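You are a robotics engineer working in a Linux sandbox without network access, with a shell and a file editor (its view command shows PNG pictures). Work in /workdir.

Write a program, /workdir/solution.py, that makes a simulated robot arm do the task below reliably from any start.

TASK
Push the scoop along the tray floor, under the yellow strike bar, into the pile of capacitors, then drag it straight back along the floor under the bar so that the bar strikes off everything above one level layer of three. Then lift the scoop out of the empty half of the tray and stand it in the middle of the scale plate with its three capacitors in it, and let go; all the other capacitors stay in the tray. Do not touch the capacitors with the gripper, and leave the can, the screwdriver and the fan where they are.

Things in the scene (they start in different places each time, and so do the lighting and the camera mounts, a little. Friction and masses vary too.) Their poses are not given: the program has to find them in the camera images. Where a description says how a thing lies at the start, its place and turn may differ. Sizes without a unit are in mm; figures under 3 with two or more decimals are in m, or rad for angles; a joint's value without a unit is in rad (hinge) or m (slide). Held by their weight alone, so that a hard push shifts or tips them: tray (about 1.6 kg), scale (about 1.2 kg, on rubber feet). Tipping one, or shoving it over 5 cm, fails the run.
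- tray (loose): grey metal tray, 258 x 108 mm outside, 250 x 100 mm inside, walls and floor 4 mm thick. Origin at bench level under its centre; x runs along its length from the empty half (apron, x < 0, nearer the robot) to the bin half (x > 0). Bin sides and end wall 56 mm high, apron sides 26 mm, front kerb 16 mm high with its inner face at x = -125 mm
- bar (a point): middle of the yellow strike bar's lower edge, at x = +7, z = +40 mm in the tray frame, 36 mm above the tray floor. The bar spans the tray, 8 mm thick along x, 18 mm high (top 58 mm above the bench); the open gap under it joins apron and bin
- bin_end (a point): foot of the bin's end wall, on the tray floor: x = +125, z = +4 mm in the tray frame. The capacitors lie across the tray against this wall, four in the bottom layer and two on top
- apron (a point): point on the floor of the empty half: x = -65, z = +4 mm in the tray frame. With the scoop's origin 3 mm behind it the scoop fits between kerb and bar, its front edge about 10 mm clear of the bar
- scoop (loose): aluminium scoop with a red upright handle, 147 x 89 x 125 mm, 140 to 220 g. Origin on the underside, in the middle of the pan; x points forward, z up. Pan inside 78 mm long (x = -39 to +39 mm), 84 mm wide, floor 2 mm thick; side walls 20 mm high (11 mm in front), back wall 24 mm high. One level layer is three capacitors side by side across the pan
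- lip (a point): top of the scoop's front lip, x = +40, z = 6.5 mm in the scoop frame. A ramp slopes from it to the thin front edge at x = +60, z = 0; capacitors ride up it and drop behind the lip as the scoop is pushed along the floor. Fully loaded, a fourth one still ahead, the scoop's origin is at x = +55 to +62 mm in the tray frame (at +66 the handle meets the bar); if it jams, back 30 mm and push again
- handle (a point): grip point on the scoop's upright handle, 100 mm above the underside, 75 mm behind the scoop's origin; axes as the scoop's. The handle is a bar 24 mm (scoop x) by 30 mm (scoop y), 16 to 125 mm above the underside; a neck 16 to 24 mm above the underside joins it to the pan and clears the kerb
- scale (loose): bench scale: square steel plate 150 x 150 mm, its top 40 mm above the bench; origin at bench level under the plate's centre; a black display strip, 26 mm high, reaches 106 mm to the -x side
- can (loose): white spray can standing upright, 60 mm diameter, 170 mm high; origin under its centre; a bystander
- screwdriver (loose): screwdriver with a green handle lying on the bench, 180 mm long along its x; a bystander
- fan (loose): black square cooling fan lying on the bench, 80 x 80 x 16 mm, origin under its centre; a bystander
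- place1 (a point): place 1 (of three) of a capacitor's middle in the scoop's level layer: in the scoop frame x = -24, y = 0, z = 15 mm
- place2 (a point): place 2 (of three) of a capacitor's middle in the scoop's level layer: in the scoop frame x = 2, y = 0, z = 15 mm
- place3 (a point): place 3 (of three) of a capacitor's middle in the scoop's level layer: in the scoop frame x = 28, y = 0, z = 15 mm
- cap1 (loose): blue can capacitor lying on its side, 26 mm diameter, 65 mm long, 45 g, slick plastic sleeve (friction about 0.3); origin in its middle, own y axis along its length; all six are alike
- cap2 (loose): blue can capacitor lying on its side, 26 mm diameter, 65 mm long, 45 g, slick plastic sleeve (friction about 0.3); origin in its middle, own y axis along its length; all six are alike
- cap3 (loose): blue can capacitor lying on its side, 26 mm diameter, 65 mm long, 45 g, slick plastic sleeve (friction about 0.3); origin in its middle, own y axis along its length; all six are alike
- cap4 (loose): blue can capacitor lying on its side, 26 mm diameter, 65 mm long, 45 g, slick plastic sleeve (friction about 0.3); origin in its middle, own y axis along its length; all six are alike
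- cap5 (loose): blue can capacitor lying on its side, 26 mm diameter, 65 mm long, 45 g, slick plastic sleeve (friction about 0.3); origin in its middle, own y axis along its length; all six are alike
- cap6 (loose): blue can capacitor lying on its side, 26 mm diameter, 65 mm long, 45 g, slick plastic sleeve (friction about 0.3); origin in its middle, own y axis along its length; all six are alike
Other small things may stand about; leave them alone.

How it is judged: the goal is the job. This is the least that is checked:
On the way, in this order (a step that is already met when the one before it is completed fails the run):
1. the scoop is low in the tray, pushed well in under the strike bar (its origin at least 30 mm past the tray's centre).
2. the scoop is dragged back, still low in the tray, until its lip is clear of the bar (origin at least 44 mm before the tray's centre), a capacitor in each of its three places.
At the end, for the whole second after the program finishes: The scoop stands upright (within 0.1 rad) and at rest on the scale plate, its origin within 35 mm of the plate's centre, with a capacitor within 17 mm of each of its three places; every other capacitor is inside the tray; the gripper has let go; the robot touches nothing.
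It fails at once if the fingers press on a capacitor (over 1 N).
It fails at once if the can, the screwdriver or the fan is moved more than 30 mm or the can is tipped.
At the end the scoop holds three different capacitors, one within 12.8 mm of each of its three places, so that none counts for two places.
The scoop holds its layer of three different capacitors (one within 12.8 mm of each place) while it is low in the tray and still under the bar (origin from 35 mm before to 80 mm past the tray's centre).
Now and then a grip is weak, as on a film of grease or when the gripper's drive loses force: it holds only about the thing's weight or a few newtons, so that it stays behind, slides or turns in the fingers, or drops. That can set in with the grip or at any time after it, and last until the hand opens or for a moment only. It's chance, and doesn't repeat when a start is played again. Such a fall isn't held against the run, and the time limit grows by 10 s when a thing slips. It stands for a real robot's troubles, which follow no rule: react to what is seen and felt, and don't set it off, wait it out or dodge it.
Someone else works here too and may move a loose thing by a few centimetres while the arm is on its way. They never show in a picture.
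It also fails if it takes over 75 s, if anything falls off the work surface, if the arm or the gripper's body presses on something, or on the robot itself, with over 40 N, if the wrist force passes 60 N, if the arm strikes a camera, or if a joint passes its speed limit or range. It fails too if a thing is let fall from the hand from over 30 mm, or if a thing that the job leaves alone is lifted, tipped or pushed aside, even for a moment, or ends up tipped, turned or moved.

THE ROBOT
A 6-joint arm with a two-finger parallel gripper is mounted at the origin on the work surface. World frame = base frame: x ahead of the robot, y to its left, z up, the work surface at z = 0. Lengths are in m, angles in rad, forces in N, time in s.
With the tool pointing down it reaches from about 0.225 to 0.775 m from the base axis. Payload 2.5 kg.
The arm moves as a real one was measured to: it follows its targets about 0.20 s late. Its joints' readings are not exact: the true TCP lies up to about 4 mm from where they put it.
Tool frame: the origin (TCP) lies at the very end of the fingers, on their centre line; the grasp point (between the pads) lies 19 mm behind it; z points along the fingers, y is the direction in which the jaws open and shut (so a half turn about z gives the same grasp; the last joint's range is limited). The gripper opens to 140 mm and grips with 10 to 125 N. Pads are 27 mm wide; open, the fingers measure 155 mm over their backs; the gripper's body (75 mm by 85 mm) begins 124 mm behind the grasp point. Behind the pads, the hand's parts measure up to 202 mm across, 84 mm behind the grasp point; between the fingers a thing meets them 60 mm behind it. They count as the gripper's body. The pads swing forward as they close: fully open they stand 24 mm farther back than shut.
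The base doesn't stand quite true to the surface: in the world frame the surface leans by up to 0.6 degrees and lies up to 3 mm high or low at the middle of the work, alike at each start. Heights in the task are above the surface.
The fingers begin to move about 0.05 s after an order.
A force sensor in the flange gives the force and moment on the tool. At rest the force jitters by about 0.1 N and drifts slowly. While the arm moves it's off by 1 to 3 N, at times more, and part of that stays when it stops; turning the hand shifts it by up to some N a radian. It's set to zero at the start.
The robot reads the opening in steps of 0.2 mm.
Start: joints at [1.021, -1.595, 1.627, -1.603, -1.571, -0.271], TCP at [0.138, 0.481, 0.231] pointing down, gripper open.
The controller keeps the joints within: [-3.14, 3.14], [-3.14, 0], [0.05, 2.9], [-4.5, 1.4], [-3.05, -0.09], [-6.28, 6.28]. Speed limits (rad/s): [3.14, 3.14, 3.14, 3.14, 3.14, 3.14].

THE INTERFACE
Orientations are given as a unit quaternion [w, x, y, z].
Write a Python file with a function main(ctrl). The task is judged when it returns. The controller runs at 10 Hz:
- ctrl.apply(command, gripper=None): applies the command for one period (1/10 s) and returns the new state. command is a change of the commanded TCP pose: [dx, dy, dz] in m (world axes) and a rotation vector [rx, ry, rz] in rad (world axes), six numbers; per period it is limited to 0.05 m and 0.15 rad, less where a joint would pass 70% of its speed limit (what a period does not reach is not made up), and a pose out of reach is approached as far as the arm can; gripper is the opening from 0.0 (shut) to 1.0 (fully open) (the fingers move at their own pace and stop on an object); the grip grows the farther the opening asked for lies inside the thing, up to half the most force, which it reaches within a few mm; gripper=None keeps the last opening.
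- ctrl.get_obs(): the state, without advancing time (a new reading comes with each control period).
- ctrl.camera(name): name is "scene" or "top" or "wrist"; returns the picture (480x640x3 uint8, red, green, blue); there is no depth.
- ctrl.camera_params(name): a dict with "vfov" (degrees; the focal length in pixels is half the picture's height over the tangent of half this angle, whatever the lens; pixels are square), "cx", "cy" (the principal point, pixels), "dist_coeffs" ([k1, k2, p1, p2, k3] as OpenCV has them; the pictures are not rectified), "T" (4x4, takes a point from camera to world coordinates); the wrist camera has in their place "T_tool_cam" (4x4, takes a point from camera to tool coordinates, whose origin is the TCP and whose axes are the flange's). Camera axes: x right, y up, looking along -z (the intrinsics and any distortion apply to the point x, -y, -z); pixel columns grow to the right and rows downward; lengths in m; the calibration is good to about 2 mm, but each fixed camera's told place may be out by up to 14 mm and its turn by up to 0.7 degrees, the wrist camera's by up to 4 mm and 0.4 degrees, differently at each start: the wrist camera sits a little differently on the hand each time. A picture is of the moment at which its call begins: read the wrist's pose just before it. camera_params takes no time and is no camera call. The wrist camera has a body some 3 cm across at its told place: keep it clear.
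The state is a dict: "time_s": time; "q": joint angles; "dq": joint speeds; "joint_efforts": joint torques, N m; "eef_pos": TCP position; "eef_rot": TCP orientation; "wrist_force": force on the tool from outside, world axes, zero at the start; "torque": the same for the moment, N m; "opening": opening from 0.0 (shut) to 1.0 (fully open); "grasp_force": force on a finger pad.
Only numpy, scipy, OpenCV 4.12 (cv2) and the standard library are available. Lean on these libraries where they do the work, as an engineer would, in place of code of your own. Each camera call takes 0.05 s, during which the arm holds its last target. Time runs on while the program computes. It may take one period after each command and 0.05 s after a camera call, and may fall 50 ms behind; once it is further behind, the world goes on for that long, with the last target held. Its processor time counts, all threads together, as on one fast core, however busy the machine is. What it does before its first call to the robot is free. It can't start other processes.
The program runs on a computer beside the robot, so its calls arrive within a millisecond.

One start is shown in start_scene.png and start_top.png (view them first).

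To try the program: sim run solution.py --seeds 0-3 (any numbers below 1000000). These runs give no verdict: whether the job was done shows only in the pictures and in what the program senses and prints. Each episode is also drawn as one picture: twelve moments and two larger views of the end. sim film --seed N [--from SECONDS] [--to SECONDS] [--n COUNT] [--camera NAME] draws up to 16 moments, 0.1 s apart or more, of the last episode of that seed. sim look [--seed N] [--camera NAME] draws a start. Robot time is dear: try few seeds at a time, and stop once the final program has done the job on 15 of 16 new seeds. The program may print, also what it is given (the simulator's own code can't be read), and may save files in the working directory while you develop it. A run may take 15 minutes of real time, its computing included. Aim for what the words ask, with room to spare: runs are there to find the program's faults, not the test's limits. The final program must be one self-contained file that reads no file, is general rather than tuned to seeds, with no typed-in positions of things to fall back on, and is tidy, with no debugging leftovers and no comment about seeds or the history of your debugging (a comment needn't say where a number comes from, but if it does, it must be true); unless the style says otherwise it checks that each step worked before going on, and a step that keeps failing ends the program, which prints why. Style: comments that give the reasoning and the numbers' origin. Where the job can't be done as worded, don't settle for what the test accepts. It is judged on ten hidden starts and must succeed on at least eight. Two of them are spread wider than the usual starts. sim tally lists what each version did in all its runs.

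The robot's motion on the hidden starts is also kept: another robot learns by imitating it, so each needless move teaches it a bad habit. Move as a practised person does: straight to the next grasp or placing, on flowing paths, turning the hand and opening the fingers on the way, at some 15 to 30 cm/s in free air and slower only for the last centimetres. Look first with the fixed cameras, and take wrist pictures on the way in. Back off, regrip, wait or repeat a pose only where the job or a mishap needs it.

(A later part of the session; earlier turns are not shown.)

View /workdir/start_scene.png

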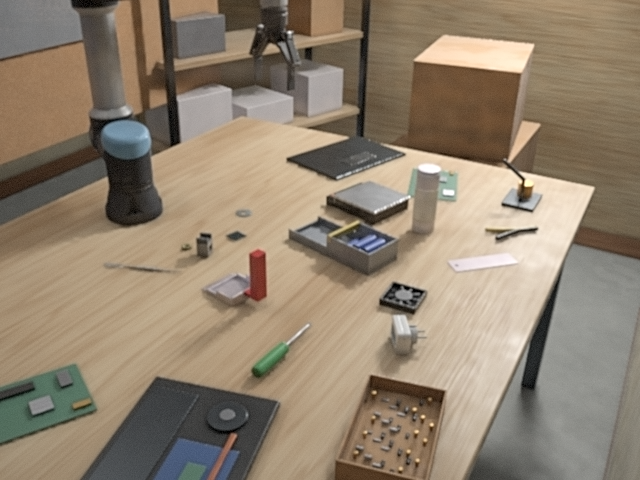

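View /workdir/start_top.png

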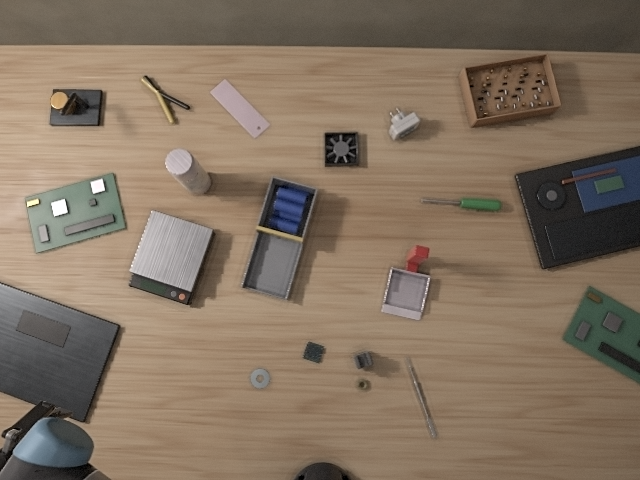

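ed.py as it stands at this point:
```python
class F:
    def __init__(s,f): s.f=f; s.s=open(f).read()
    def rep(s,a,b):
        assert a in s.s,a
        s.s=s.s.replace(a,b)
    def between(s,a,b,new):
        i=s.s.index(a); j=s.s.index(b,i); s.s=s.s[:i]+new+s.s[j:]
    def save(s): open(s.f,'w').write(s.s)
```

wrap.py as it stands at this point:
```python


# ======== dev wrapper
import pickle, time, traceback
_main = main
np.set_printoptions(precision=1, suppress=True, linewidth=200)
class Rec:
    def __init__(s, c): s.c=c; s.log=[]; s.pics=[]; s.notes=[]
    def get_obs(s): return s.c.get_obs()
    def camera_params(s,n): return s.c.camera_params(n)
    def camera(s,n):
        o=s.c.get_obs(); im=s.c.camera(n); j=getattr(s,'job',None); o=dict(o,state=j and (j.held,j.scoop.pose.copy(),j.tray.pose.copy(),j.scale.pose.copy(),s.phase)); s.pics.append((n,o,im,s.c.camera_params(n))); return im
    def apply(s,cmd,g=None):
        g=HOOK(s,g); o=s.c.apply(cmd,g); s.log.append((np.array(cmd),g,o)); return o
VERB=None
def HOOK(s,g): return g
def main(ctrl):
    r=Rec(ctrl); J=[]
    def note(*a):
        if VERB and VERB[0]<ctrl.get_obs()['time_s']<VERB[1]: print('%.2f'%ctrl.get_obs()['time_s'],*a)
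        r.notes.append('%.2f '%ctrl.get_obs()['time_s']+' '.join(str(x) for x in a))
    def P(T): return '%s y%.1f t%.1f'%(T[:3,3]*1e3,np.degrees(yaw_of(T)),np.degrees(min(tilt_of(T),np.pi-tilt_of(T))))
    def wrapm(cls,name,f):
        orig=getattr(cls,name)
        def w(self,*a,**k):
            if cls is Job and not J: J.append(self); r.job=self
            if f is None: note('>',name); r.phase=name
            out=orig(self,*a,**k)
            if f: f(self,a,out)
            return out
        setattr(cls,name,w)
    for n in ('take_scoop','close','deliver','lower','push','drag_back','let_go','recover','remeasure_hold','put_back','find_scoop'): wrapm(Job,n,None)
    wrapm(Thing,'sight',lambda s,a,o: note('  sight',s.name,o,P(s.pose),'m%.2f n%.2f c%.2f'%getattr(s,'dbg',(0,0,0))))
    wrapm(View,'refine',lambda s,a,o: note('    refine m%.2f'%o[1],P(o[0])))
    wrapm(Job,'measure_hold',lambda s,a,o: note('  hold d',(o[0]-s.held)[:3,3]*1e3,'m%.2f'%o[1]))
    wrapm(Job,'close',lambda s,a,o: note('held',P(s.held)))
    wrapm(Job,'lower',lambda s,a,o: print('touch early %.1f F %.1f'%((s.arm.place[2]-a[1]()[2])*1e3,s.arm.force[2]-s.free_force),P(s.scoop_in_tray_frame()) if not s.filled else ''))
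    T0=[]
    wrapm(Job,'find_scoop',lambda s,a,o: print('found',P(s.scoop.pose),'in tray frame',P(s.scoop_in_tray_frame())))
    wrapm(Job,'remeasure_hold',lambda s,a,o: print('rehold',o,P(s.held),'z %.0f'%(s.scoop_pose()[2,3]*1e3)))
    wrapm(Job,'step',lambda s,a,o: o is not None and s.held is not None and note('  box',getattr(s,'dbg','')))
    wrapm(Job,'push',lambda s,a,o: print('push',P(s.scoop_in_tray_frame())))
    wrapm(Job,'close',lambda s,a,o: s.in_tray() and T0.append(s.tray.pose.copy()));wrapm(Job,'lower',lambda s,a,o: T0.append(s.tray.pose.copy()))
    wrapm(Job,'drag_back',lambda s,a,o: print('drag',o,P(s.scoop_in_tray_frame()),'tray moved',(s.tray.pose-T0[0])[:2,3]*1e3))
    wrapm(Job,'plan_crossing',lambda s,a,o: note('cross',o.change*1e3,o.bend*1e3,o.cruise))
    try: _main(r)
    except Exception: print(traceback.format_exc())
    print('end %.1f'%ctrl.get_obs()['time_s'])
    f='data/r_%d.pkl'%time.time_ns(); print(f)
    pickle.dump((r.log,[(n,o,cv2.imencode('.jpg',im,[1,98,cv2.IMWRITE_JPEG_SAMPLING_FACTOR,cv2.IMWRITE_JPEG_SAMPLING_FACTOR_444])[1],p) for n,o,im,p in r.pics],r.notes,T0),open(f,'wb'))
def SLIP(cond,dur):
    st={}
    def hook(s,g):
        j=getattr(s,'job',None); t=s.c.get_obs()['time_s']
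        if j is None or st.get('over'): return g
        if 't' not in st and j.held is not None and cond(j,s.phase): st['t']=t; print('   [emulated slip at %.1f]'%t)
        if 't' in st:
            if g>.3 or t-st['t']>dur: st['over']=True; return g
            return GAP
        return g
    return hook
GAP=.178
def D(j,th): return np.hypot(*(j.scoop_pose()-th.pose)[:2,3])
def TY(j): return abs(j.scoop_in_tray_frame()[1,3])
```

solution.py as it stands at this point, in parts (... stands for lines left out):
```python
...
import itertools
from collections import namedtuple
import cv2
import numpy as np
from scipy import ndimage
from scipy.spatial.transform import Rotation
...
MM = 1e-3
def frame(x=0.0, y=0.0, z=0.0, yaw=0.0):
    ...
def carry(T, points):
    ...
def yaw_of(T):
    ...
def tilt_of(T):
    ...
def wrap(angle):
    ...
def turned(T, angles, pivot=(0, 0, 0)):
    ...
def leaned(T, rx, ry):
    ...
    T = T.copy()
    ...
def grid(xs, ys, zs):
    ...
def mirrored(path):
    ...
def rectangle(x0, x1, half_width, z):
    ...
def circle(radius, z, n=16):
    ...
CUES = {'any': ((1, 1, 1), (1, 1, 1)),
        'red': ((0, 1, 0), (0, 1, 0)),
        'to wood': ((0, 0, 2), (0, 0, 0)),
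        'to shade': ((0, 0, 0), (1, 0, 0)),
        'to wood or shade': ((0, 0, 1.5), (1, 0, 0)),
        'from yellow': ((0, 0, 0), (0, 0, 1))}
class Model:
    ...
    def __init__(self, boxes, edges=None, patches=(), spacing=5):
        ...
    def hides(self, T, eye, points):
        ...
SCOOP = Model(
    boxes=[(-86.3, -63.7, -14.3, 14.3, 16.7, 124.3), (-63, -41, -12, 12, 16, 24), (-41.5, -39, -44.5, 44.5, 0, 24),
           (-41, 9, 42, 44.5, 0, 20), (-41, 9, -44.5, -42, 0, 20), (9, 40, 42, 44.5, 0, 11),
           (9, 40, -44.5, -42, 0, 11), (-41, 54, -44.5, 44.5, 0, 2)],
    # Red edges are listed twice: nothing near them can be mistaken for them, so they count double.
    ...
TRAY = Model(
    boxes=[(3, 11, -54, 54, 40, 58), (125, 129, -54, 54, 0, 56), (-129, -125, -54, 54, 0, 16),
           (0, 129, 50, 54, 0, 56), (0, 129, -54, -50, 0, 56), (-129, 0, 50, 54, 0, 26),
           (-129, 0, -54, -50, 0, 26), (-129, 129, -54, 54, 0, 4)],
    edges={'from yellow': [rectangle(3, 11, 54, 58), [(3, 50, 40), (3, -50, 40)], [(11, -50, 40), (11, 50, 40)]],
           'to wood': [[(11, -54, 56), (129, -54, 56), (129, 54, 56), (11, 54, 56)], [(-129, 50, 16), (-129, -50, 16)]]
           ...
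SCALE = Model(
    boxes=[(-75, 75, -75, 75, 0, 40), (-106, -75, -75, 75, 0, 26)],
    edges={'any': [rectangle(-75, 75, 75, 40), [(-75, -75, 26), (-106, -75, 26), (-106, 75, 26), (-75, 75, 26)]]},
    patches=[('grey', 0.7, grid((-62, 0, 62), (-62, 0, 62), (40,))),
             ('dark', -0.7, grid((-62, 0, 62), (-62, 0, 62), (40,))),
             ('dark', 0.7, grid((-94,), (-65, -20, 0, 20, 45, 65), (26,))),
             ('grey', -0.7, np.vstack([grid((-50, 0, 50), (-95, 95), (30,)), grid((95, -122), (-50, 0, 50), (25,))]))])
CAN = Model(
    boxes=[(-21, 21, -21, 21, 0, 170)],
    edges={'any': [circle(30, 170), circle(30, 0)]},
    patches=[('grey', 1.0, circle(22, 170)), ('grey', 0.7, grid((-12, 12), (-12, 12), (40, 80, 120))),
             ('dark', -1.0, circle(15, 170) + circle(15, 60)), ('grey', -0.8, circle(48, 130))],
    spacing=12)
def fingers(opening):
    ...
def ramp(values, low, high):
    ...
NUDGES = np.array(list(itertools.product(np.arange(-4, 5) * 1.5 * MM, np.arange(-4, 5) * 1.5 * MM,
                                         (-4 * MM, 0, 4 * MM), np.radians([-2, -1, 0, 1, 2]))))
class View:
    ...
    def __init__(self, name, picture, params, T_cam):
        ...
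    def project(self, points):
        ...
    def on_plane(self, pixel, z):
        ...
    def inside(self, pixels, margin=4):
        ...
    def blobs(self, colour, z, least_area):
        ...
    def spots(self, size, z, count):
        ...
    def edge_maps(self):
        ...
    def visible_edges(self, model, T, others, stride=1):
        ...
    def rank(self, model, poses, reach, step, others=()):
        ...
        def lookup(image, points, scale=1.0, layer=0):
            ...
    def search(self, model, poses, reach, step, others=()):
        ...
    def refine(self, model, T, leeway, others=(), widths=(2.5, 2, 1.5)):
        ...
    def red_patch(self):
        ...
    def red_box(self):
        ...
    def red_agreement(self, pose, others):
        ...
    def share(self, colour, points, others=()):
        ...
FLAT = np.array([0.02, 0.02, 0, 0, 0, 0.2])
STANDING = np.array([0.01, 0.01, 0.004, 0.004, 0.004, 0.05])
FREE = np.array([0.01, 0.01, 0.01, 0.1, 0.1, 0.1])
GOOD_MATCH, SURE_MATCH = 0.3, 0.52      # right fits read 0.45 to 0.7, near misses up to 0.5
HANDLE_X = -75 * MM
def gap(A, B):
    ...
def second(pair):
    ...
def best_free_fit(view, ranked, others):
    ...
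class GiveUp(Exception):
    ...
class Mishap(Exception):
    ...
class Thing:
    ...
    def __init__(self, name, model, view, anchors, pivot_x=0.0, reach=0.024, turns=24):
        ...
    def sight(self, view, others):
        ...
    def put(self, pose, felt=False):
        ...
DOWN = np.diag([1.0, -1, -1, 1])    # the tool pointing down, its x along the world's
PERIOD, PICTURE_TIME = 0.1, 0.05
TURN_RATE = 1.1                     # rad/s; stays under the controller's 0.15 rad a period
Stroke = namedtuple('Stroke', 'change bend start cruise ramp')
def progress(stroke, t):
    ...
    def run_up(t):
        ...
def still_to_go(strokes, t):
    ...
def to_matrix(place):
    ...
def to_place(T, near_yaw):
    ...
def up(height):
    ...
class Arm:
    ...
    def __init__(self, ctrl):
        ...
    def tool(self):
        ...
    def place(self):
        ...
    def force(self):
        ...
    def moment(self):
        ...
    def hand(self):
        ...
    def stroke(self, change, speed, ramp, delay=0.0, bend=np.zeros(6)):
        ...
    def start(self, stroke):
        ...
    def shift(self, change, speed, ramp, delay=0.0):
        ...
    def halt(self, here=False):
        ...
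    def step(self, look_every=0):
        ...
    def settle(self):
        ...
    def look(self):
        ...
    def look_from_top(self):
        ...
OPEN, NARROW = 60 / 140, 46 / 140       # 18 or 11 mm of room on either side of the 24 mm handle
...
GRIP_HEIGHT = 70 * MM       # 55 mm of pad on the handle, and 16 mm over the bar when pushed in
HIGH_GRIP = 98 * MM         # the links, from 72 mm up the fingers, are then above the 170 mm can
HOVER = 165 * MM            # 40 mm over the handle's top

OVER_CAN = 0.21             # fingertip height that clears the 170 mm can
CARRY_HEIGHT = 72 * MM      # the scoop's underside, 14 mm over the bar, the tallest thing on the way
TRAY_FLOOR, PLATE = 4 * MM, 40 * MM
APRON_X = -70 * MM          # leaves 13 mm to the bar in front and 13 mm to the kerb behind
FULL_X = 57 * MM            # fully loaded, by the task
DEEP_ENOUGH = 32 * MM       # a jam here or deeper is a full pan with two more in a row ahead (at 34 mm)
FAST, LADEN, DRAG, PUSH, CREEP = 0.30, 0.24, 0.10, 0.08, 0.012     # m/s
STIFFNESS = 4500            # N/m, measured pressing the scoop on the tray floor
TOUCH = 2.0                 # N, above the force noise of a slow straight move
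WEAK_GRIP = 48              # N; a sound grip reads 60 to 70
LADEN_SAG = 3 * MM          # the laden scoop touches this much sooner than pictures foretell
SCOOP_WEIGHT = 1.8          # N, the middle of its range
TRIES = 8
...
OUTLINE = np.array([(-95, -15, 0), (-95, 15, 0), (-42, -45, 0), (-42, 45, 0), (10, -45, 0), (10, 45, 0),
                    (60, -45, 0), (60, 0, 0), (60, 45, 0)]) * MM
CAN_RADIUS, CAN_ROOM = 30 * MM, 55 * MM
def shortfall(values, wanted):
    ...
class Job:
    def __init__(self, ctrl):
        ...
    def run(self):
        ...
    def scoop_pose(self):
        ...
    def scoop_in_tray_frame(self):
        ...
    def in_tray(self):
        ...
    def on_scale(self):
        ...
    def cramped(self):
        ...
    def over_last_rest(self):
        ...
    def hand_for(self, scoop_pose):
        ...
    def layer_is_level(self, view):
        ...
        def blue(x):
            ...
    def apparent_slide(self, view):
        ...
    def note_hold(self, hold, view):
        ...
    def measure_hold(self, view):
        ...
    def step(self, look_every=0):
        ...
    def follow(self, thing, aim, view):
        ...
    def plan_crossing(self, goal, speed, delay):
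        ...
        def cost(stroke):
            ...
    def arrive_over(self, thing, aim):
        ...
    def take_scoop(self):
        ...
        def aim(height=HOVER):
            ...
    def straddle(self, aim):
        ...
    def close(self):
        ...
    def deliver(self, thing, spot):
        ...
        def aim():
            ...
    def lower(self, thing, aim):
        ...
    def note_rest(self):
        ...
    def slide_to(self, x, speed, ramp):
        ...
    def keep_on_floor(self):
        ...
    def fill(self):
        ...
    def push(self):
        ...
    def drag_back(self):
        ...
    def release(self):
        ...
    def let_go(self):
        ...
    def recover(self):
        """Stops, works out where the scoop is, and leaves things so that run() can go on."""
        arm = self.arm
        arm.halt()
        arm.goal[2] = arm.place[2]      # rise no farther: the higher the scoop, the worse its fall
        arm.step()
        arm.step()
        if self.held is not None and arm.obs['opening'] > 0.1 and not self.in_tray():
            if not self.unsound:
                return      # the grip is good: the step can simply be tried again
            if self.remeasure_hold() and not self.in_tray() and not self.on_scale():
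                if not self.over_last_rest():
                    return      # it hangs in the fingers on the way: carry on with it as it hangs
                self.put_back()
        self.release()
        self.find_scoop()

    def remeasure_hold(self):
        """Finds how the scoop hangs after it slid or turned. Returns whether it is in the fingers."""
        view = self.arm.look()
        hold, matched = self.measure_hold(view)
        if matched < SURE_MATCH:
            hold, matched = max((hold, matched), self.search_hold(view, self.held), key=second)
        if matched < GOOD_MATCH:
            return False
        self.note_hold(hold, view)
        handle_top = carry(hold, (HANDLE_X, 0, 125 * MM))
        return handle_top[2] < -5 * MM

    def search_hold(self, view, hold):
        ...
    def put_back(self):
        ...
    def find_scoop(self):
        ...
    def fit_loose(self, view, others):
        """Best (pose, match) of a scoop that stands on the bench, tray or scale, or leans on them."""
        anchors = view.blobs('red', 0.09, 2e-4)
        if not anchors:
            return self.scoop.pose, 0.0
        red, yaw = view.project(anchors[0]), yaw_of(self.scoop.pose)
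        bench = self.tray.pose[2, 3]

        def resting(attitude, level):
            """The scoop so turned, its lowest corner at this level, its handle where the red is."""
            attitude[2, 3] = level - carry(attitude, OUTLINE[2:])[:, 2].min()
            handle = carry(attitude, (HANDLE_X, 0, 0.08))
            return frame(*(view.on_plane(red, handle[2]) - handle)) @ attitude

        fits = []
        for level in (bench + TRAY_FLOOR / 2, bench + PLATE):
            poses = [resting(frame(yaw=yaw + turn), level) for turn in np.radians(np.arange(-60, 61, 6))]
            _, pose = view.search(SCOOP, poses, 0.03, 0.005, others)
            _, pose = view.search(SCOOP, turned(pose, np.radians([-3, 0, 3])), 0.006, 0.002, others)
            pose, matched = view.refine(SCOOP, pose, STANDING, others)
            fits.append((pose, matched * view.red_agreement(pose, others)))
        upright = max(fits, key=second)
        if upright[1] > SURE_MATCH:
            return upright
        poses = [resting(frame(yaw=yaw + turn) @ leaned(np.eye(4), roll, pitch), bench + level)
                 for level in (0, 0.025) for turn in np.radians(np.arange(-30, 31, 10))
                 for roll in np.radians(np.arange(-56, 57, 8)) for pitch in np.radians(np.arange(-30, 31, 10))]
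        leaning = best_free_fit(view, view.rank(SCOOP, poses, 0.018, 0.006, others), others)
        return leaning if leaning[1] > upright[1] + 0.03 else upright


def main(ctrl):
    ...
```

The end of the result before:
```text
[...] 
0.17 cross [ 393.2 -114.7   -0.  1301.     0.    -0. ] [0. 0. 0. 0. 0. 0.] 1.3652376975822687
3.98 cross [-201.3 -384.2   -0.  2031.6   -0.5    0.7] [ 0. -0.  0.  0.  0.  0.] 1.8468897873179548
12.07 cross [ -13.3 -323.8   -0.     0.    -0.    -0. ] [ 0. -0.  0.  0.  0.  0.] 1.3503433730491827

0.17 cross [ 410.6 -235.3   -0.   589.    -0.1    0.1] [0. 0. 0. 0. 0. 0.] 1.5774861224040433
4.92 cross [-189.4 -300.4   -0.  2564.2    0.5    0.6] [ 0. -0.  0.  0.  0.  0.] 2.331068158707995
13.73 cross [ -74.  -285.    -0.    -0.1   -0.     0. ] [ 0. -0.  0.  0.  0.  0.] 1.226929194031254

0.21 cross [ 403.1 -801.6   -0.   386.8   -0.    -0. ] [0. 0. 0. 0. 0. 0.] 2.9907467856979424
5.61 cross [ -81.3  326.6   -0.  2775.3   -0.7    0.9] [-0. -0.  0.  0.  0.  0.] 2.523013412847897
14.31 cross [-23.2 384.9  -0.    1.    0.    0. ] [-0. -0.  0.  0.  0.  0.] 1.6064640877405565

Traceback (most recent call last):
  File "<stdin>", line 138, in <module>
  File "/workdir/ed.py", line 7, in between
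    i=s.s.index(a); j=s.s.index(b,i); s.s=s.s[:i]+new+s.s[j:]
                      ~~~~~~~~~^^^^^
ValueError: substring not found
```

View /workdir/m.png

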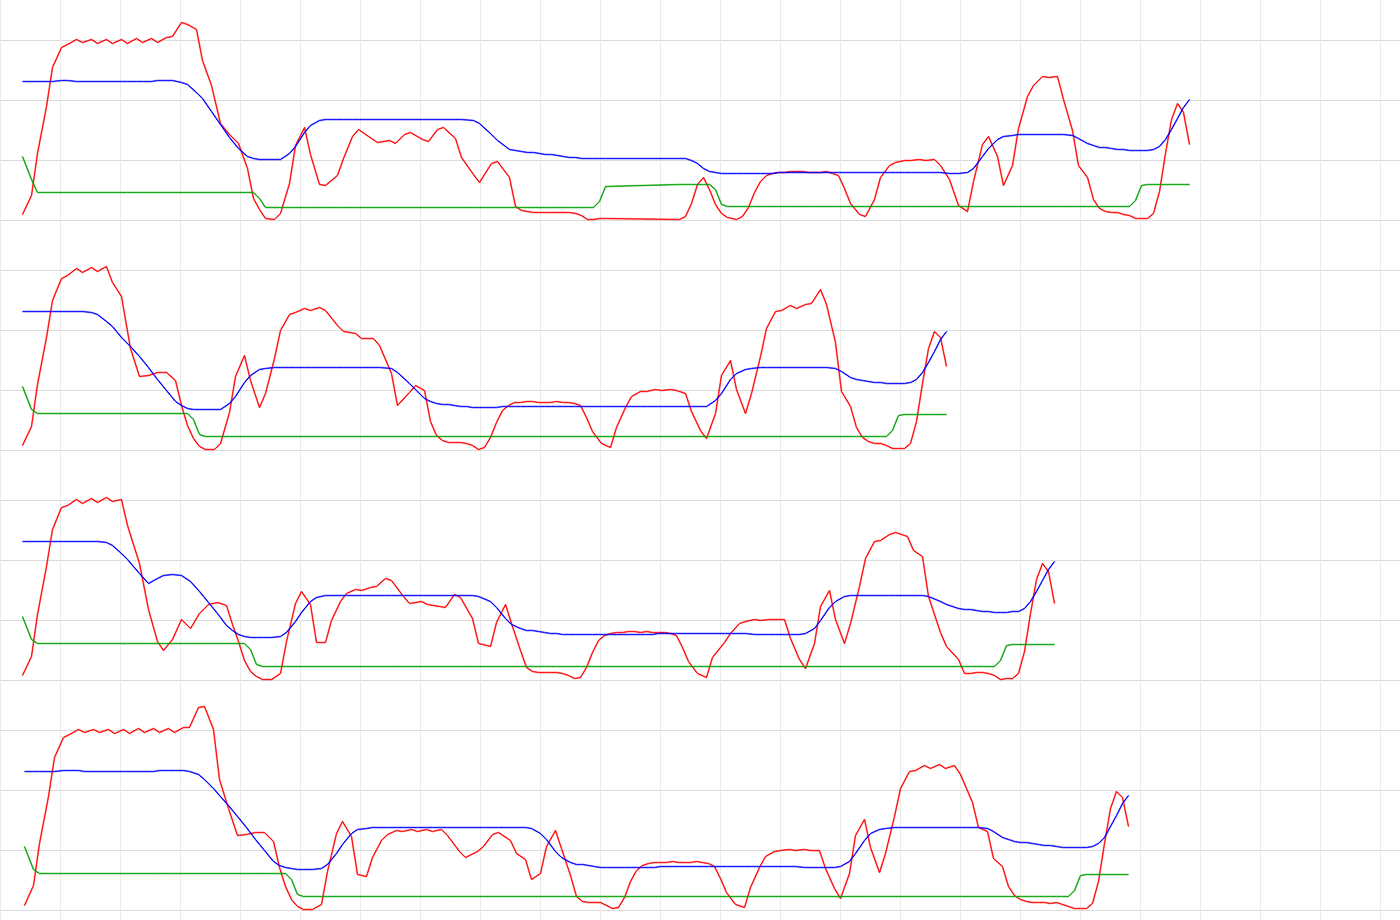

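```bash
cd /workdir; python3 - <<'E'
from ed import F
c=F('control.py')
c.rep("= 0.30, 0.24, 0.10","= 0.28, 0.24, 0.10")
c.between("        if self.held is not None and arm.obs['opening'] > 0.1 and","    def remeasure_hold",'''        gripped = self.held is not None and arm.obs['opening'] > 0.1
        if gripped and not self.in_tray():
            if not self.unsound:
                return      # the grip is good: the step can simply be tried again
            gripped = self.remeasure_hold()
            if gripped and not self.in_tray() and not self.on_scale():
                if not self.over_last_rest():
                    return      # it hangs in the fingers on the way: carry on with it as it hangs
                self.put_back()
        self.release()
        if gripped and tilt_of(self.scoop.pose) < 0.1:      # let go standing, so it should be where it was
            level = min(self.scoop.pose[2, 3], self.rest_level) if self.over_last_rest() else self.scoop.pose[2, 3]
            self.scoop.put(frame(*self.scoop.pose[:2, 3], level, yaw_of(self.scoop.pose)))
            view = arm.look()
            if self.scoop.sight(view, [arm.hand]) and view.red_agreement(self.scoop.pose, [arm.hand]) > 0.9:
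                return
        self.find_scoop()

''')
c.rep("return leaning if leaning[1] > upright[1] + 0.03 else upright","return leaning if leaning[1] > upright[1] + 0.03 and tilt_of(leaning[0]) > 0.04 else upright")
c.save()
w=F('wrap.py')
w.rep(",'m%.2f n%.2f c%.2f'%getattr(s,'dbg',(0,0,0)))",")")
import re
w.s=re.sub(r"    wrapm\(Job,'step'.*\n","    wrapm(View,'share',lambda s,a,o: a[0] in('blue','yellow') and note('      share',a[0],'%.2f'%o))\n",w.s)
w.save()
E
python3 -c "open('solution.py','w').write(open('vision.py').read().rstrip()+'\n\n'+open('control.py').read())"; sed -n 1,420p solution.py
```

```bash
cd /workdir; sed -n '421,800p' solution.py
```

```bash
cd /workdir; sed -n '801,$p' solution.py
```

```text
"""Scoop one level layer of three capacitors out of the tray and stand the scoop on the scale.

The top camera finds the things; the wrist camera, looking on the way, corrects every target by
fitting edge models. Heights are found by touch. The jaws close on the handle's front and back
faces: the push and the load's weight both try to pitch the scoop, and this way the pads carry
that moment by pressure rather than by friction.
"""
import itertools
from collections import namedtuple

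import cv2
import numpy as np
from scipy import ndimage
from scipy.spatial.transform import Rotation

cv2.setNumThreads(1)
MM = 1e-3


# ---------------------------------------------------------------- geometry

def frame(x=0.0, y=0.0, z=0.0, yaw=0.0):
    """Upright pose as a 4x4 matrix."""
    c, s = np.cos(yaw), np.sin(yaw)
    return np.array([[c, -s, 0, x], [s, c, 0, y], [0, 0, 1, z], [0, 0, 0, 1.0]])


def carry(T, points):
    return np.asarray(points) @ T[:3, :3].T + T[:3, 3]


def yaw_of(T):
    return np.arctan2(T[1, 0], T[0, 0])


def tilt_of(T):
    return np.arccos(np.clip(T[2, 2], -1, 1))


def wrap(angle):
    return (angle + np.pi) % (2 * np.pi) - np.pi


def turned(T, angles, pivot=(0, 0, 0)):
    """The pose turned by each angle about the vertical through one of its points."""
    centre = carry(T, pivot)
    return [frame(*centre, a) @ frame(*-centre) @ T for a in angles]


def leaned(T, rx, ry):
    """The pose tilted about its origin by a horizontal rotation vector."""
    T = T.copy()
    T[:3, :3] = Rotation.from_rotvec([rx, ry, 0]).as_matrix() @ T[:3, :3]
    return T


def grid(xs, ys, zs):
    return np.array(list(itertools.product(xs, ys, zs)), float)


def mirrored(path):
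    return [path, [(x, -y, z) for x, y, z in reversed(path)]]


def rectangle(x0, x1, half_width, z):
    return [(x0, -half_width, z), (x1, -half_width, z), (x1, half_width, z),
            (x0, half_width, z), (x0, -half_width, z)]


def circle(radius, z, n=16):
    return [(radius * np.cos(a), radius * np.sin(a), z) for a in np.linspace(0, 2 * np.pi, n + 1)]


# ---------------------------------------------------------------- the things

# What an edge looks like when crossed from the left of its path to the right (seen from above):
# gains on a rise, and on a fall, of (lightness, redness, warmth). The sign keeps an edge from
# being taken for its parallel neighbour: a wall's two rims lie only 2.5 to 4 mm apart.
CUES = {'any': ((1, 1, 1), (1, 1, 1)),
        'red': ((0, 1, 0), (0, 1, 0)),
        'to wood': ((0, 0, 2), (0, 0, 0)),
        'to shade': ((0, 0, 0), (1, 0, 0)),
        'to wood or shade': ((0, 0, 1.5), (1, 0, 0)),
        'from yellow': ((0, 0, 0), (0, 0, 1))}


class Model:
    """A thing as the cameras see it; all sizes are given in mm in its own frame.

    boxes: its solid parts (x0, x1, y0, y1, z0, z1), which hide what lies behind them.
    edges: for each cue, the polylines along which it shows; sampled every `spacing`.
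    patches: (colour, weight, points) where that colour is expected (or, weight < 0, is not).
    """

    def __init__(self, boxes, edges=None, patches=(), spacing=5):
        self.boxes = np.array(boxes, float).reshape(-1, 3, 2) * MM
        self.patches = [(colour, weight, np.array(p, float) * MM) for colour, weight, p in patches]
        points, tangents, cues = [], [], []
        for cue, paths in (edges or {}).items():
            for a, b in (np.array(pair, float) for path in paths for pair in zip(path, path[1:])):
                length = np.linalg.norm(b - a)
                n = max(1, round(length / spacing))
                points += [a + (b - a) * (i + 0.5) / n for i in range(n)]
                tangents += [(b - a) / length] * n
                cues += [CUES[cue]] * n
        self.points, self.tangents, self.cues = np.array(points) * MM, np.array(tangents), np.float32(cues)

    def hides(self, T, eye, points):
        """Which world points this thing, at pose T, hides from the eye (rays against slabs)."""
        inverse = np.linalg.inv(T)
        start = carry(inverse, points)
        ray = carry(inverse, eye) - start
        ray[np.abs(ray) < 1e-9] = 1e-9
        shrunk = self.boxes + np.array([0.3, -0.3]) * MM     # a box must not hide its own edges
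        low, high = ((shrunk[:, :, k].T[:, :, None] - start.T[:, None]) / ray.T[:, None] for k in (0, 1))
        enter, leave = np.minimum(low, high).max(0), np.maximum(low, high).min(0)
        return ((enter < leave) & (leave > 0) & (enter < 1)).any(0)


# Sizes are the task's, but for details it leaves out (the neck's width, the handle's bevel,
# where the side walls step down, the fingers' links), which were read off wrist pictures.
SCOOP = Model(
    boxes=[(-86.3, -63.7, -14.3, 14.3, 16.7, 124.3), (-63, -41, -12, 12, 16, 24), (-41.5, -39, -44.5, 44.5, 0, 24),
           (-41, 9, 42, 44.5, 0, 20), (-41, 9, -44.5, -42, 0, 20), (9, 40, 42, 44.5, 0, 11),
           (9, 40, -44.5, -42, 0, 11), (-41, 54, -44.5, 44.5, 0, 2)],
    # Red edges are listed twice: nothing near them can be mistaken for them, so they count double.
    edges={'red': 2 * ([rectangle(-86.3, -63.7, 14.3, 124.3)]
                       + mirrored([(-86.3, 14.3, 124.3), (-86.3, 14.3, 16.7), (-63.7, 14.3, 16.7), (-63.7, 14.3, 124.3)])
                       + mirrored([(-63, 12, 16), (-42, 12, 16)]) + mirrored([(-63, 12, 24), (-42, 12, 24)])),
           'to wood or shade': [[(40, -44.5, 6.5), (60, -44.5, 0), (60, 44.5, 0), (40, 44.5, 6.5)],
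                                [(-41.5, 44.5, 24), (-41.5, -44.5, 24)]]
           + mirrored([(9, 44.5, 20), (-39, 44.5, 20)]) + mirrored([(40, 44.5, 11), (9, 44.5, 11)]),
           'to shade': [[(-39, -42, 24), (-39, 42, 24)], [(39, 42, 6.5), (39, -42, 6.5)]]},
    patches=[('red', 1.0, grid((-82, -68), (-10, 10), (30, 60, 90, 125))),
             ('grey', 0.7, grid((-32, 0, 30, 52), (-36, 0, 36), (8,))),
             ('grey', -0.5, np.vstack([grid((-30, 0, 30, 55), (-56, 56), (8,)), grid((70,), (-30, 0, 30), (0,))]))])

TRAY = Model(
    boxes=[(3, 11, -54, 54, 40, 58), (125, 129, -54, 54, 0, 56), (-129, -125, -54, 54, 0, 16),
           (0, 129, 50, 54, 0, 56), (0, 129, -54, -50, 0, 56), (-129, 0, 50, 54, 0, 26),
           (-129, 0, -54, -50, 0, 26), (-129, 129, -54, 54, 0, 4)],
    edges={'from yellow': [rectangle(3, 11, 54, 58), [(3, 50, 40), (3, -50, 40)], [(11, -50, 40), (11, 50, 40)]],
           'to wood': [[(11, -54, 56), (129, -54, 56), (129, 54, 56), (11, 54, 56)], [(-129, 50, 16), (-129, -50, 16)]]
           + mirrored([(0, 54, 26), (-129, 54, 26)]),
           'to shade': [[(11, 50, 56), (125, 50, 56), (125, -50, 56), (11, -50, 56)]]
           + mirrored([(-125, 50, 26), (0, 50, 26)])},
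    patches=[('yellow', 1.0, grid((7,), range(-45, 46, 10), (56,))),
             ('blue', 0.5, grid((60, 80, 100), (-15, 15), (30,))),
             ('grey', 0.5, grid((-115, -80, -45), (-42, 0, 42), (10,))),
             ('grey', -0.5, grid((-110, -60, 40, 100), (-70, 70), (25,)))])

SCALE = Model(
    boxes=[(-75, 75, -75, 75, 0, 40), (-106, -75, -75, 75, 0, 26)],
    edges={'any': [rectangle(-75, 75, 75, 40), [(-75, -75, 26), (-106, -75, 26), (-106, 75, 26), (-75, 75, 26)]]},
    patches=[('grey', 0.7, grid((-62, 0, 62), (-62, 0, 62), (40,))),
             ('dark', -0.7, grid((-62, 0, 62), (-62, 0, 62), (40,))),
             ('dark', 0.7, grid((-94,), (-65, -20, 0, 20, 45, 65), (26,))),
             ('grey', -0.7, np.vstack([grid((-50, 0, 50), (-95, 95), (30,)), grid((95, -122), (-50, 0, 50), (25,))]))])

CAN = Model(
    boxes=[(-21, 21, -21, 21, 0, 170)],
    edges={'any': [circle(30, 170), circle(30, 0)]},
    patches=[('grey', 1.0, circle(22, 170)), ('grey', 0.7, grid((-12, 12), (-12, 12), (40, 80, 120))),
             ('dark', -1.0, circle(15, 170) + circle(15, 60)), ('grey', -0.8, circle(48, 130))],
    spacing=12)


def fingers(opening):
    """The fingers in the tool frame, as far as they block the wrist camera's view."""
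    h = 70 * opening
    side = [(-13, 13, h + 3, h + 8, -80, 0), (-18, 18, h + 3, h + 16, -140, -72), (-18, 18, h + 3, h + 45, -200, -92)]
    return Model(side + [(x0, x1, -y1, -y0, z0, z1) for x0, x1, y0, y1, z0, z1 in side])


# ---------------------------------------------------------------- vision

def ramp(values, low, high):
    return np.clip((values - low) / (high - low), 0, 1)


NUDGES = np.array(list(itertools.product(np.arange(-4, 5) * 1.5 * MM, np.arange(-4, 5) * 1.5 * MM,
                                         (-4 * MM, 0, 4 * MM), np.radians([-2, -1, 0, 1, 2]))))


class View:
    """One undistorted picture with its projection, colour maps and gradients."""

    undistort_maps = {}

    def __init__(self, name, picture, params, T_cam):
        height, width = picture.shape[:2]
        self.focal = height / 2 / np.tan(np.radians(params['vfov']) / 2)
        K = np.array([[self.focal, 0, params['cx']], [0, self.focal, params['cy']], [0, 0, 1]])
        if name not in self.undistort_maps:
            self.undistort_maps[name] = cv2.initUndistortRectifyMap(
                K, np.asarray(params['dist_coeffs'], float), None, K, (width, height), cv2.CV_16SC2)
        self.picture = cv2.remap(picture, *self.undistort_maps[name], cv2.INTER_LINEAR,
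                                 borderMode=cv2.BORDER_REPLICATE)
        self.eye = T_cam[:3, 3]
        self.P = K @ np.diag([1, -1, -1]) @ np.linalg.inv(T_cam)[:3]
        self.size = np.array([width, height])

        # Logarithms of colour ratios are the same in light and in shadow.
        r, g, b = cv2.split(cv2.log(cv2.GaussianBlur(self.picture, (0, 0), 0.8).astype(np.float32) + 8))
        light, redness, warmth = (r + g + b) / 3, r - g, g - b
        self.channels = cv2.merge([light, 2 * redness, 2 * warmth])
        wood = warmth[::8, ::8] > 0.10        # wood reads 0.17 to 0.20, bare metal about 0.03
        if not wood.any():
            wood = ~wood
        wood_light, wood_red, wood_warm = (float(np.median(c[::8, ::8][wood])) for c in (light, redness, warmth))
        self.colour = {
            'grey': ramp(wood_warm - warmth, 0.04, 0.11),
            'red': ramp(redness - wood_red, 0.12, 0.25) * ramp(wood_warm - warmth, -0.06, 0.0),
            'yellow': ramp(warmth - redness - (wood_warm - wood_red), 0.10, 0.22) * ramp(redness, -0.15, -0.05),
            'blue': ramp(wood_warm - warmth, 0.27, 0.42),
            'dark': ramp(wood_light - light, 0.45, 0.8)}
        self._edges = None

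    def project(self, points):
        h = points @ self.P[:, :3].T + self.P[:, 3]
        return h[..., :2] / np.maximum(h[..., 2:], 1e-3)

    def on_plane(self, pixel, z):
        ray = np.linalg.solve(self.P[:, :3], [pixel[0], pixel[1], 1.0])
        return self.eye + ray * (z - self.eye[2]) / ray[2]

    def inside(self, pixels, margin=4):
        return ((pixels > margin) & (pixels < self.size - 1 - margin)).all(-1)

    def blobs(self, colour, z, least_area):
        """World points, at height z, of the patches of a colour larger than least_area (m2)."""
        _, _, stats, centres = cv2.connectedComponentsWithStats((self.colour[colour] > 0.5).astype(np.uint8))
        area = stats[1:, cv2.CC_STAT_AREA] * ((self.eye[2] - z) / self.focal) ** 2
        return [self.on_plane(centres[1 + i], z) for i in np.argsort(-area)[:4] if area[i] > least_area]

    def spots(self, size, z, count):
        """World points, at height z, where a light grey spot of about this size (m) stands out."""
        shrink = 4
        spot = cv2.resize(self.colour['grey'] * (1 - self.colour['dark']), None, fx=1 / shrink, fy=1 / shrink,
                          interpolation=cv2.INTER_AREA)
        sigma = 0.3 * size * self.focal / (self.eye[2] - z) / shrink
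        response = cv2.GaussianBlur(spot, (0, 0), sigma) - cv2.GaussianBlur(spot, (0, 0), 1.6 * sigma)
        rows, columns = np.nonzero(response == ndimage.maximum_filter(response, int(2 * sigma) + 1))
        found = [self.on_plane(((columns[i] + 0.5) * shrink, (rows[i] + 0.5) * shrink), z)
                 for i in np.argsort(-response[rows, columns])[:4 * count]]
        return [p for p in found if 0.2 < np.hypot(p[0], p[1]) < 0.9 and p[0] > 0.1][:count]

    def edge_maps(self):
        """Edge strength at half size for 8 directions of the normal, widened for a coarse search."""
        if self._edges is None:
            small = cv2.resize(self.channels, None, fx=0.5, fy=0.5, interpolation=cv2.INTER_AREA)
            gx, gy = (cv2.Sobel(small, -1, *d, scale=0.25) for d in ((1, 0), (0, 1)))
            xx, xy, yy = (cv2.transform(p, np.ones((1, 3))) for p in (gx * gx, gx * gy, gy * gy))
            strength = np.sqrt(xx + yy)
            strength = strength / (strength + 0.12)
            angle = np.arctan2(2 * xy, xx - yy)
            cos, sin = np.cos(angle), np.sin(angle)
            maps = []
            for a in np.arange(8) * np.pi / 4:
                along = np.maximum(cos * float(np.cos(a)) + sin * float(np.sin(a)), 0)
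                maps.append(cv2.blur(cv2.dilate(strength * along * along, np.ones((3, 3))), (3, 3)))
            self._edges = np.array(maps)
        return self._edges

    def visible_edges(self, model, T, others, stride=1):
        """World positions, pixels and pixel normals of the model's edge points that are in sight."""
        points = carry(T, model.points[::stride])
        pixels = self.project(points)
        along = self.project(points + model.tangents[::stride] @ T[:3, :3].T * MM) - pixels
        length = np.linalg.norm(along, axis=1)
        seen = self.inside(pixels) & (length > 0.25 * length.max())     # drop edges seen end-on
        for other, T_other in [(model, T), *others]:
            seen[seen] = ~other.hides(T_other, self.eye, points[seen])
        normals = along[seen][:, ::-1] * [-1, 1] / length[seen, None]
        return points[seen], pixels[seen], normals, model.cues[::stride][seen]

    def rank(self, model, poses, reach, step, others=()):
        """(score, pose) for each pose at its best shift within +-reach in x and y; the best first."""
        offsets = np.arange(-round(reach / step), round(reach / step) + 1) * step
        shifts = grid(offsets, offsets, [0])
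        moved = (shifts @ self.P[:, :3].T).astype(np.float32)

        def lookup(image, points, scale=1.0, layer=0):
            h = (points @ self.P[:, :3].T + self.P[:, 3]).astype(np.float32)
            height, width = image.shape[-2:]
            depth = np.maximum(h[:, 2] + moved[:, 2:], 1e-3) / scale
            column = np.clip((h[:, 0] + moved[:, :1]) / depth + scale / 2, 0, width - 1).astype(np.int32)
            row = np.clip((h[:, 1] + moved[:, 1:2]) / depth + scale / 2, 0, height - 1).astype(np.int32)
            return image.take((layer * height + row) * width + column).mean(1)

        ranked = [(-np.inf, poses[0])]
        for T in poses:
            points, _, normals, _ = self.visible_edges(model, T, others, stride=2)
            if len(points) < 12:
                continue
            layer = np.round(np.arctan2(normals[:, 1], normals[:, 0]) * 8 / np.pi).astype(np.int32) % 8
            some = np.linspace(0, len(points) - 1, min(len(points), 50)).astype(int)
            score = 2 * lookup(self.edge_maps(), points[some], 0.5, layer[some])
            for colour, weight, patch in model.patches:
                score += weight * lookup(self.colour[colour], carry(T, patch))
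            i = np.argmax(score)
            ranked.append((score[i], frame(*shifts[i]) @ T))
        return sorted(ranked, key=lambda entry: -entry[0])

    def search(self, model, poses, reach, step, others=()):
        return self.rank(model, poses, reach, step, others)[0]

    def refine(self, model, T, leeway, others=(), widths=(2.5, 2, 1.5)):
        """Pull the model's edges onto the picture's. Returns (pose, match from 0 to 1).

        leeway: how far x, y, z (m) and the turns about them (rad) may plausibly be off.
        """
        T, total, matched = T.copy(), np.zeros(6), 0.0
        offsets = np.arange(-14, 14.1, 0.5)
        for n, width in enumerate(widths):
            points, pixels, normals, cues = self.visible_edges(model, T, others)
            if len(points) < 12:
                return T, 0.0
            across = pixels[:, None] + offsets[:, None] * normals[:, None]
            profile = sum(cv2.remap(self.channels, (across + s * normals[:, None, ::-1] * [-1, 1]).astype(np.float32),
                                    None, cv2.INTER_LINEAR, borderMode=cv2.BORDER_REPLICATE) for s in (-2, 0, 2)) / 3
            change = profile[:, 2:] - profile[:, :-2]
            slope = np.linalg.norm(change * np.where(change > 0, cues[:, :1], cues[:, 1:]), axis=2)
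            peak = (slope == ndimage.maximum_filter1d(slope, 5, axis=1)) & (slope > 0.02)
            evidence = peak * slope / (slope + 0.05)
            arm = points - T[:3, 3]
            motions = [np.broadcast_to(e, arm.shape) for e in np.eye(3)] + [np.cross(e, arm) for e in np.eye(3)]
            J = np.stack([((self.project(points + 1e-5 * m) - pixels) * normals).sum(1) / 1e-5
                          for m in motions], 1) * leeway
            step = np.zeros(6)
            if n == 0:
                # Try every small shift first, so that the descent starts in the right valley.
                trials = np.zeros((len(NUDGES), 6))
                trials[:, [0, 1, 2, 5]] = NUDGES
                trials = np.divide(trials, leeway, out=np.zeros_like(trials), where=leeway > 0)
                column = np.rint((trials @ J[::2].T - offsets[1]) * 2).astype(int).clip(0, slope.shape[1] - 1)
                wide = ndimage.gaussian_filter1d(ndimage.maximum_filter1d(evidence, 3, axis=1), 1.2, axis=1)
                support = wide.take(np.arange(0, len(J), 2) * slope.shape[1] + column).sum(1)
                step = trials[np.argmax(support - 0.15 * (trials ** 2).sum(1))]
            for _ in range(4):
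                miss = offsets[1:-1] - (J @ step)[:, None]
                vote = evidence * np.exp(-2 * (miss / width) ** 2)
                weight = vote.sum(1) / (vote.sum(1) + 0.2)
                target = (vote * offsets[1:-1]).sum(1) / (vote.sum(1) + 1e-9)
                # Neighbouring edge points err alike, so each counts as a 3 pixel measurement.
                weighted = J.T * weight / 3 ** 2
                step = np.linalg.solve(weighted @ J + np.eye(6), weighted @ target - total)
            total += step
            T[:3, :3] = Rotation.from_rotvec((step * leeway)[3:]).as_matrix() @ T[:3, :3]
            T[:3, 3] += (step * leeway)[:3]
            matched = (evidence * np.exp(-(miss / 2) ** 2)).max(1).mean()
        return T, matched

    def red_patch(self):
        """Pixels (column, row) of the largest red patch."""
        _, labels, stats, _ = cv2.connectedComponentsWithStats((self.colour['red'] > 0.5).astype(np.uint8))
        if len(stats) < 2:
            return np.zeros((1, 2), int)
        return np.argwhere(labels == 1 + np.argmax(stats[1:, cv2.CC_STAT_AREA]))[:, ::-1]

    def red_box(self):
        """Left, top, right and bottom of the largest red patch."""
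        patch = self.red_patch()
        return np.concatenate([patch.min(0), patch.max(0)])

    def red_agreement(self, pose, others):
        """1 if the handle of a scoop at this pose is red and accounts for the red patch, else less."""
        covered = np.zeros(self.size[::-1], np.uint8)
        for box in SCOOP.boxes[:2]:
            corners = self.project(carry(pose, grid(*(box + [-2 * MM, 2 * MM])))).clip(-2000, 2000)
            cv2.fillConvexPoly(covered, cv2.convexHull(np.rint(corners).astype(np.int32)), 1)
        columns, rows = self.red_patch().T
        is_red = self.share('red', carry(pose, SCOOP.patches[0][2]), others)
        return min(1, covered[rows, columns].mean() / 0.85) * min(1, is_red / 0.7)

    def share(self, colour, points, others=()):
        """Mean of a colour map over those of the world points that are in sight (0 if none is)."""
        pixels = self.project(points)
        seen = self.inside(pixels)
        for other, T_other in others:
            seen &= ~other.hides(T_other, self.eye, points)
        columns, rows = np.rint(pixels[seen]).astype(int).T
        return self.colour[colour][rows, columns].mean() if seen.any() else 0.0


# Leeways for View.refine. The bench's height and lean are known to about 4 mm and 0.6 degrees.
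FLAT = np.array([0.02, 0.02, 0, 0, 0, 0.2])
STANDING = np.array([0.01, 0.01, 0.004, 0.004, 0.004, 0.05])
FREE = np.array([0.01, 0.01, 0.01, 0.1, 0.1, 0.1])

GOOD_MATCH, SURE_MATCH = 0.3, 0.52      # right fits read 0.45 to 0.7, near misses up to 0.5

HANDLE_X = -75 * MM


def gap(A, B):
    """How far two poses are apart across the bench; a turn counts at 0.1 m out."""
    return np.linalg.norm([*(A - B)[:2, 3], 0.1 * wrap(yaw_of(A) - yaw_of(B))])


def second(pair):
    return pair[1]


def best_free_fit(view, ranked, others):
    """Best (pose, match) of the scoop reached from the leading guesses, with no tilt ruled out."""
    fits = []
    for _, pose in ranked[:8]:
        for _ in range(3):
            pose, matched = view.refine(SCOOP, pose, FREE, others, widths=(5, 3, 1.5))
        fits.append((pose, matched * view.red_agreement(pose, others)))
    return max(fits, key=second)


class GiveUp(Exception):
    """The job cannot be finished."""


class Mishap(Exception):
    """A step went wrong in a way that another try may mend."""
```

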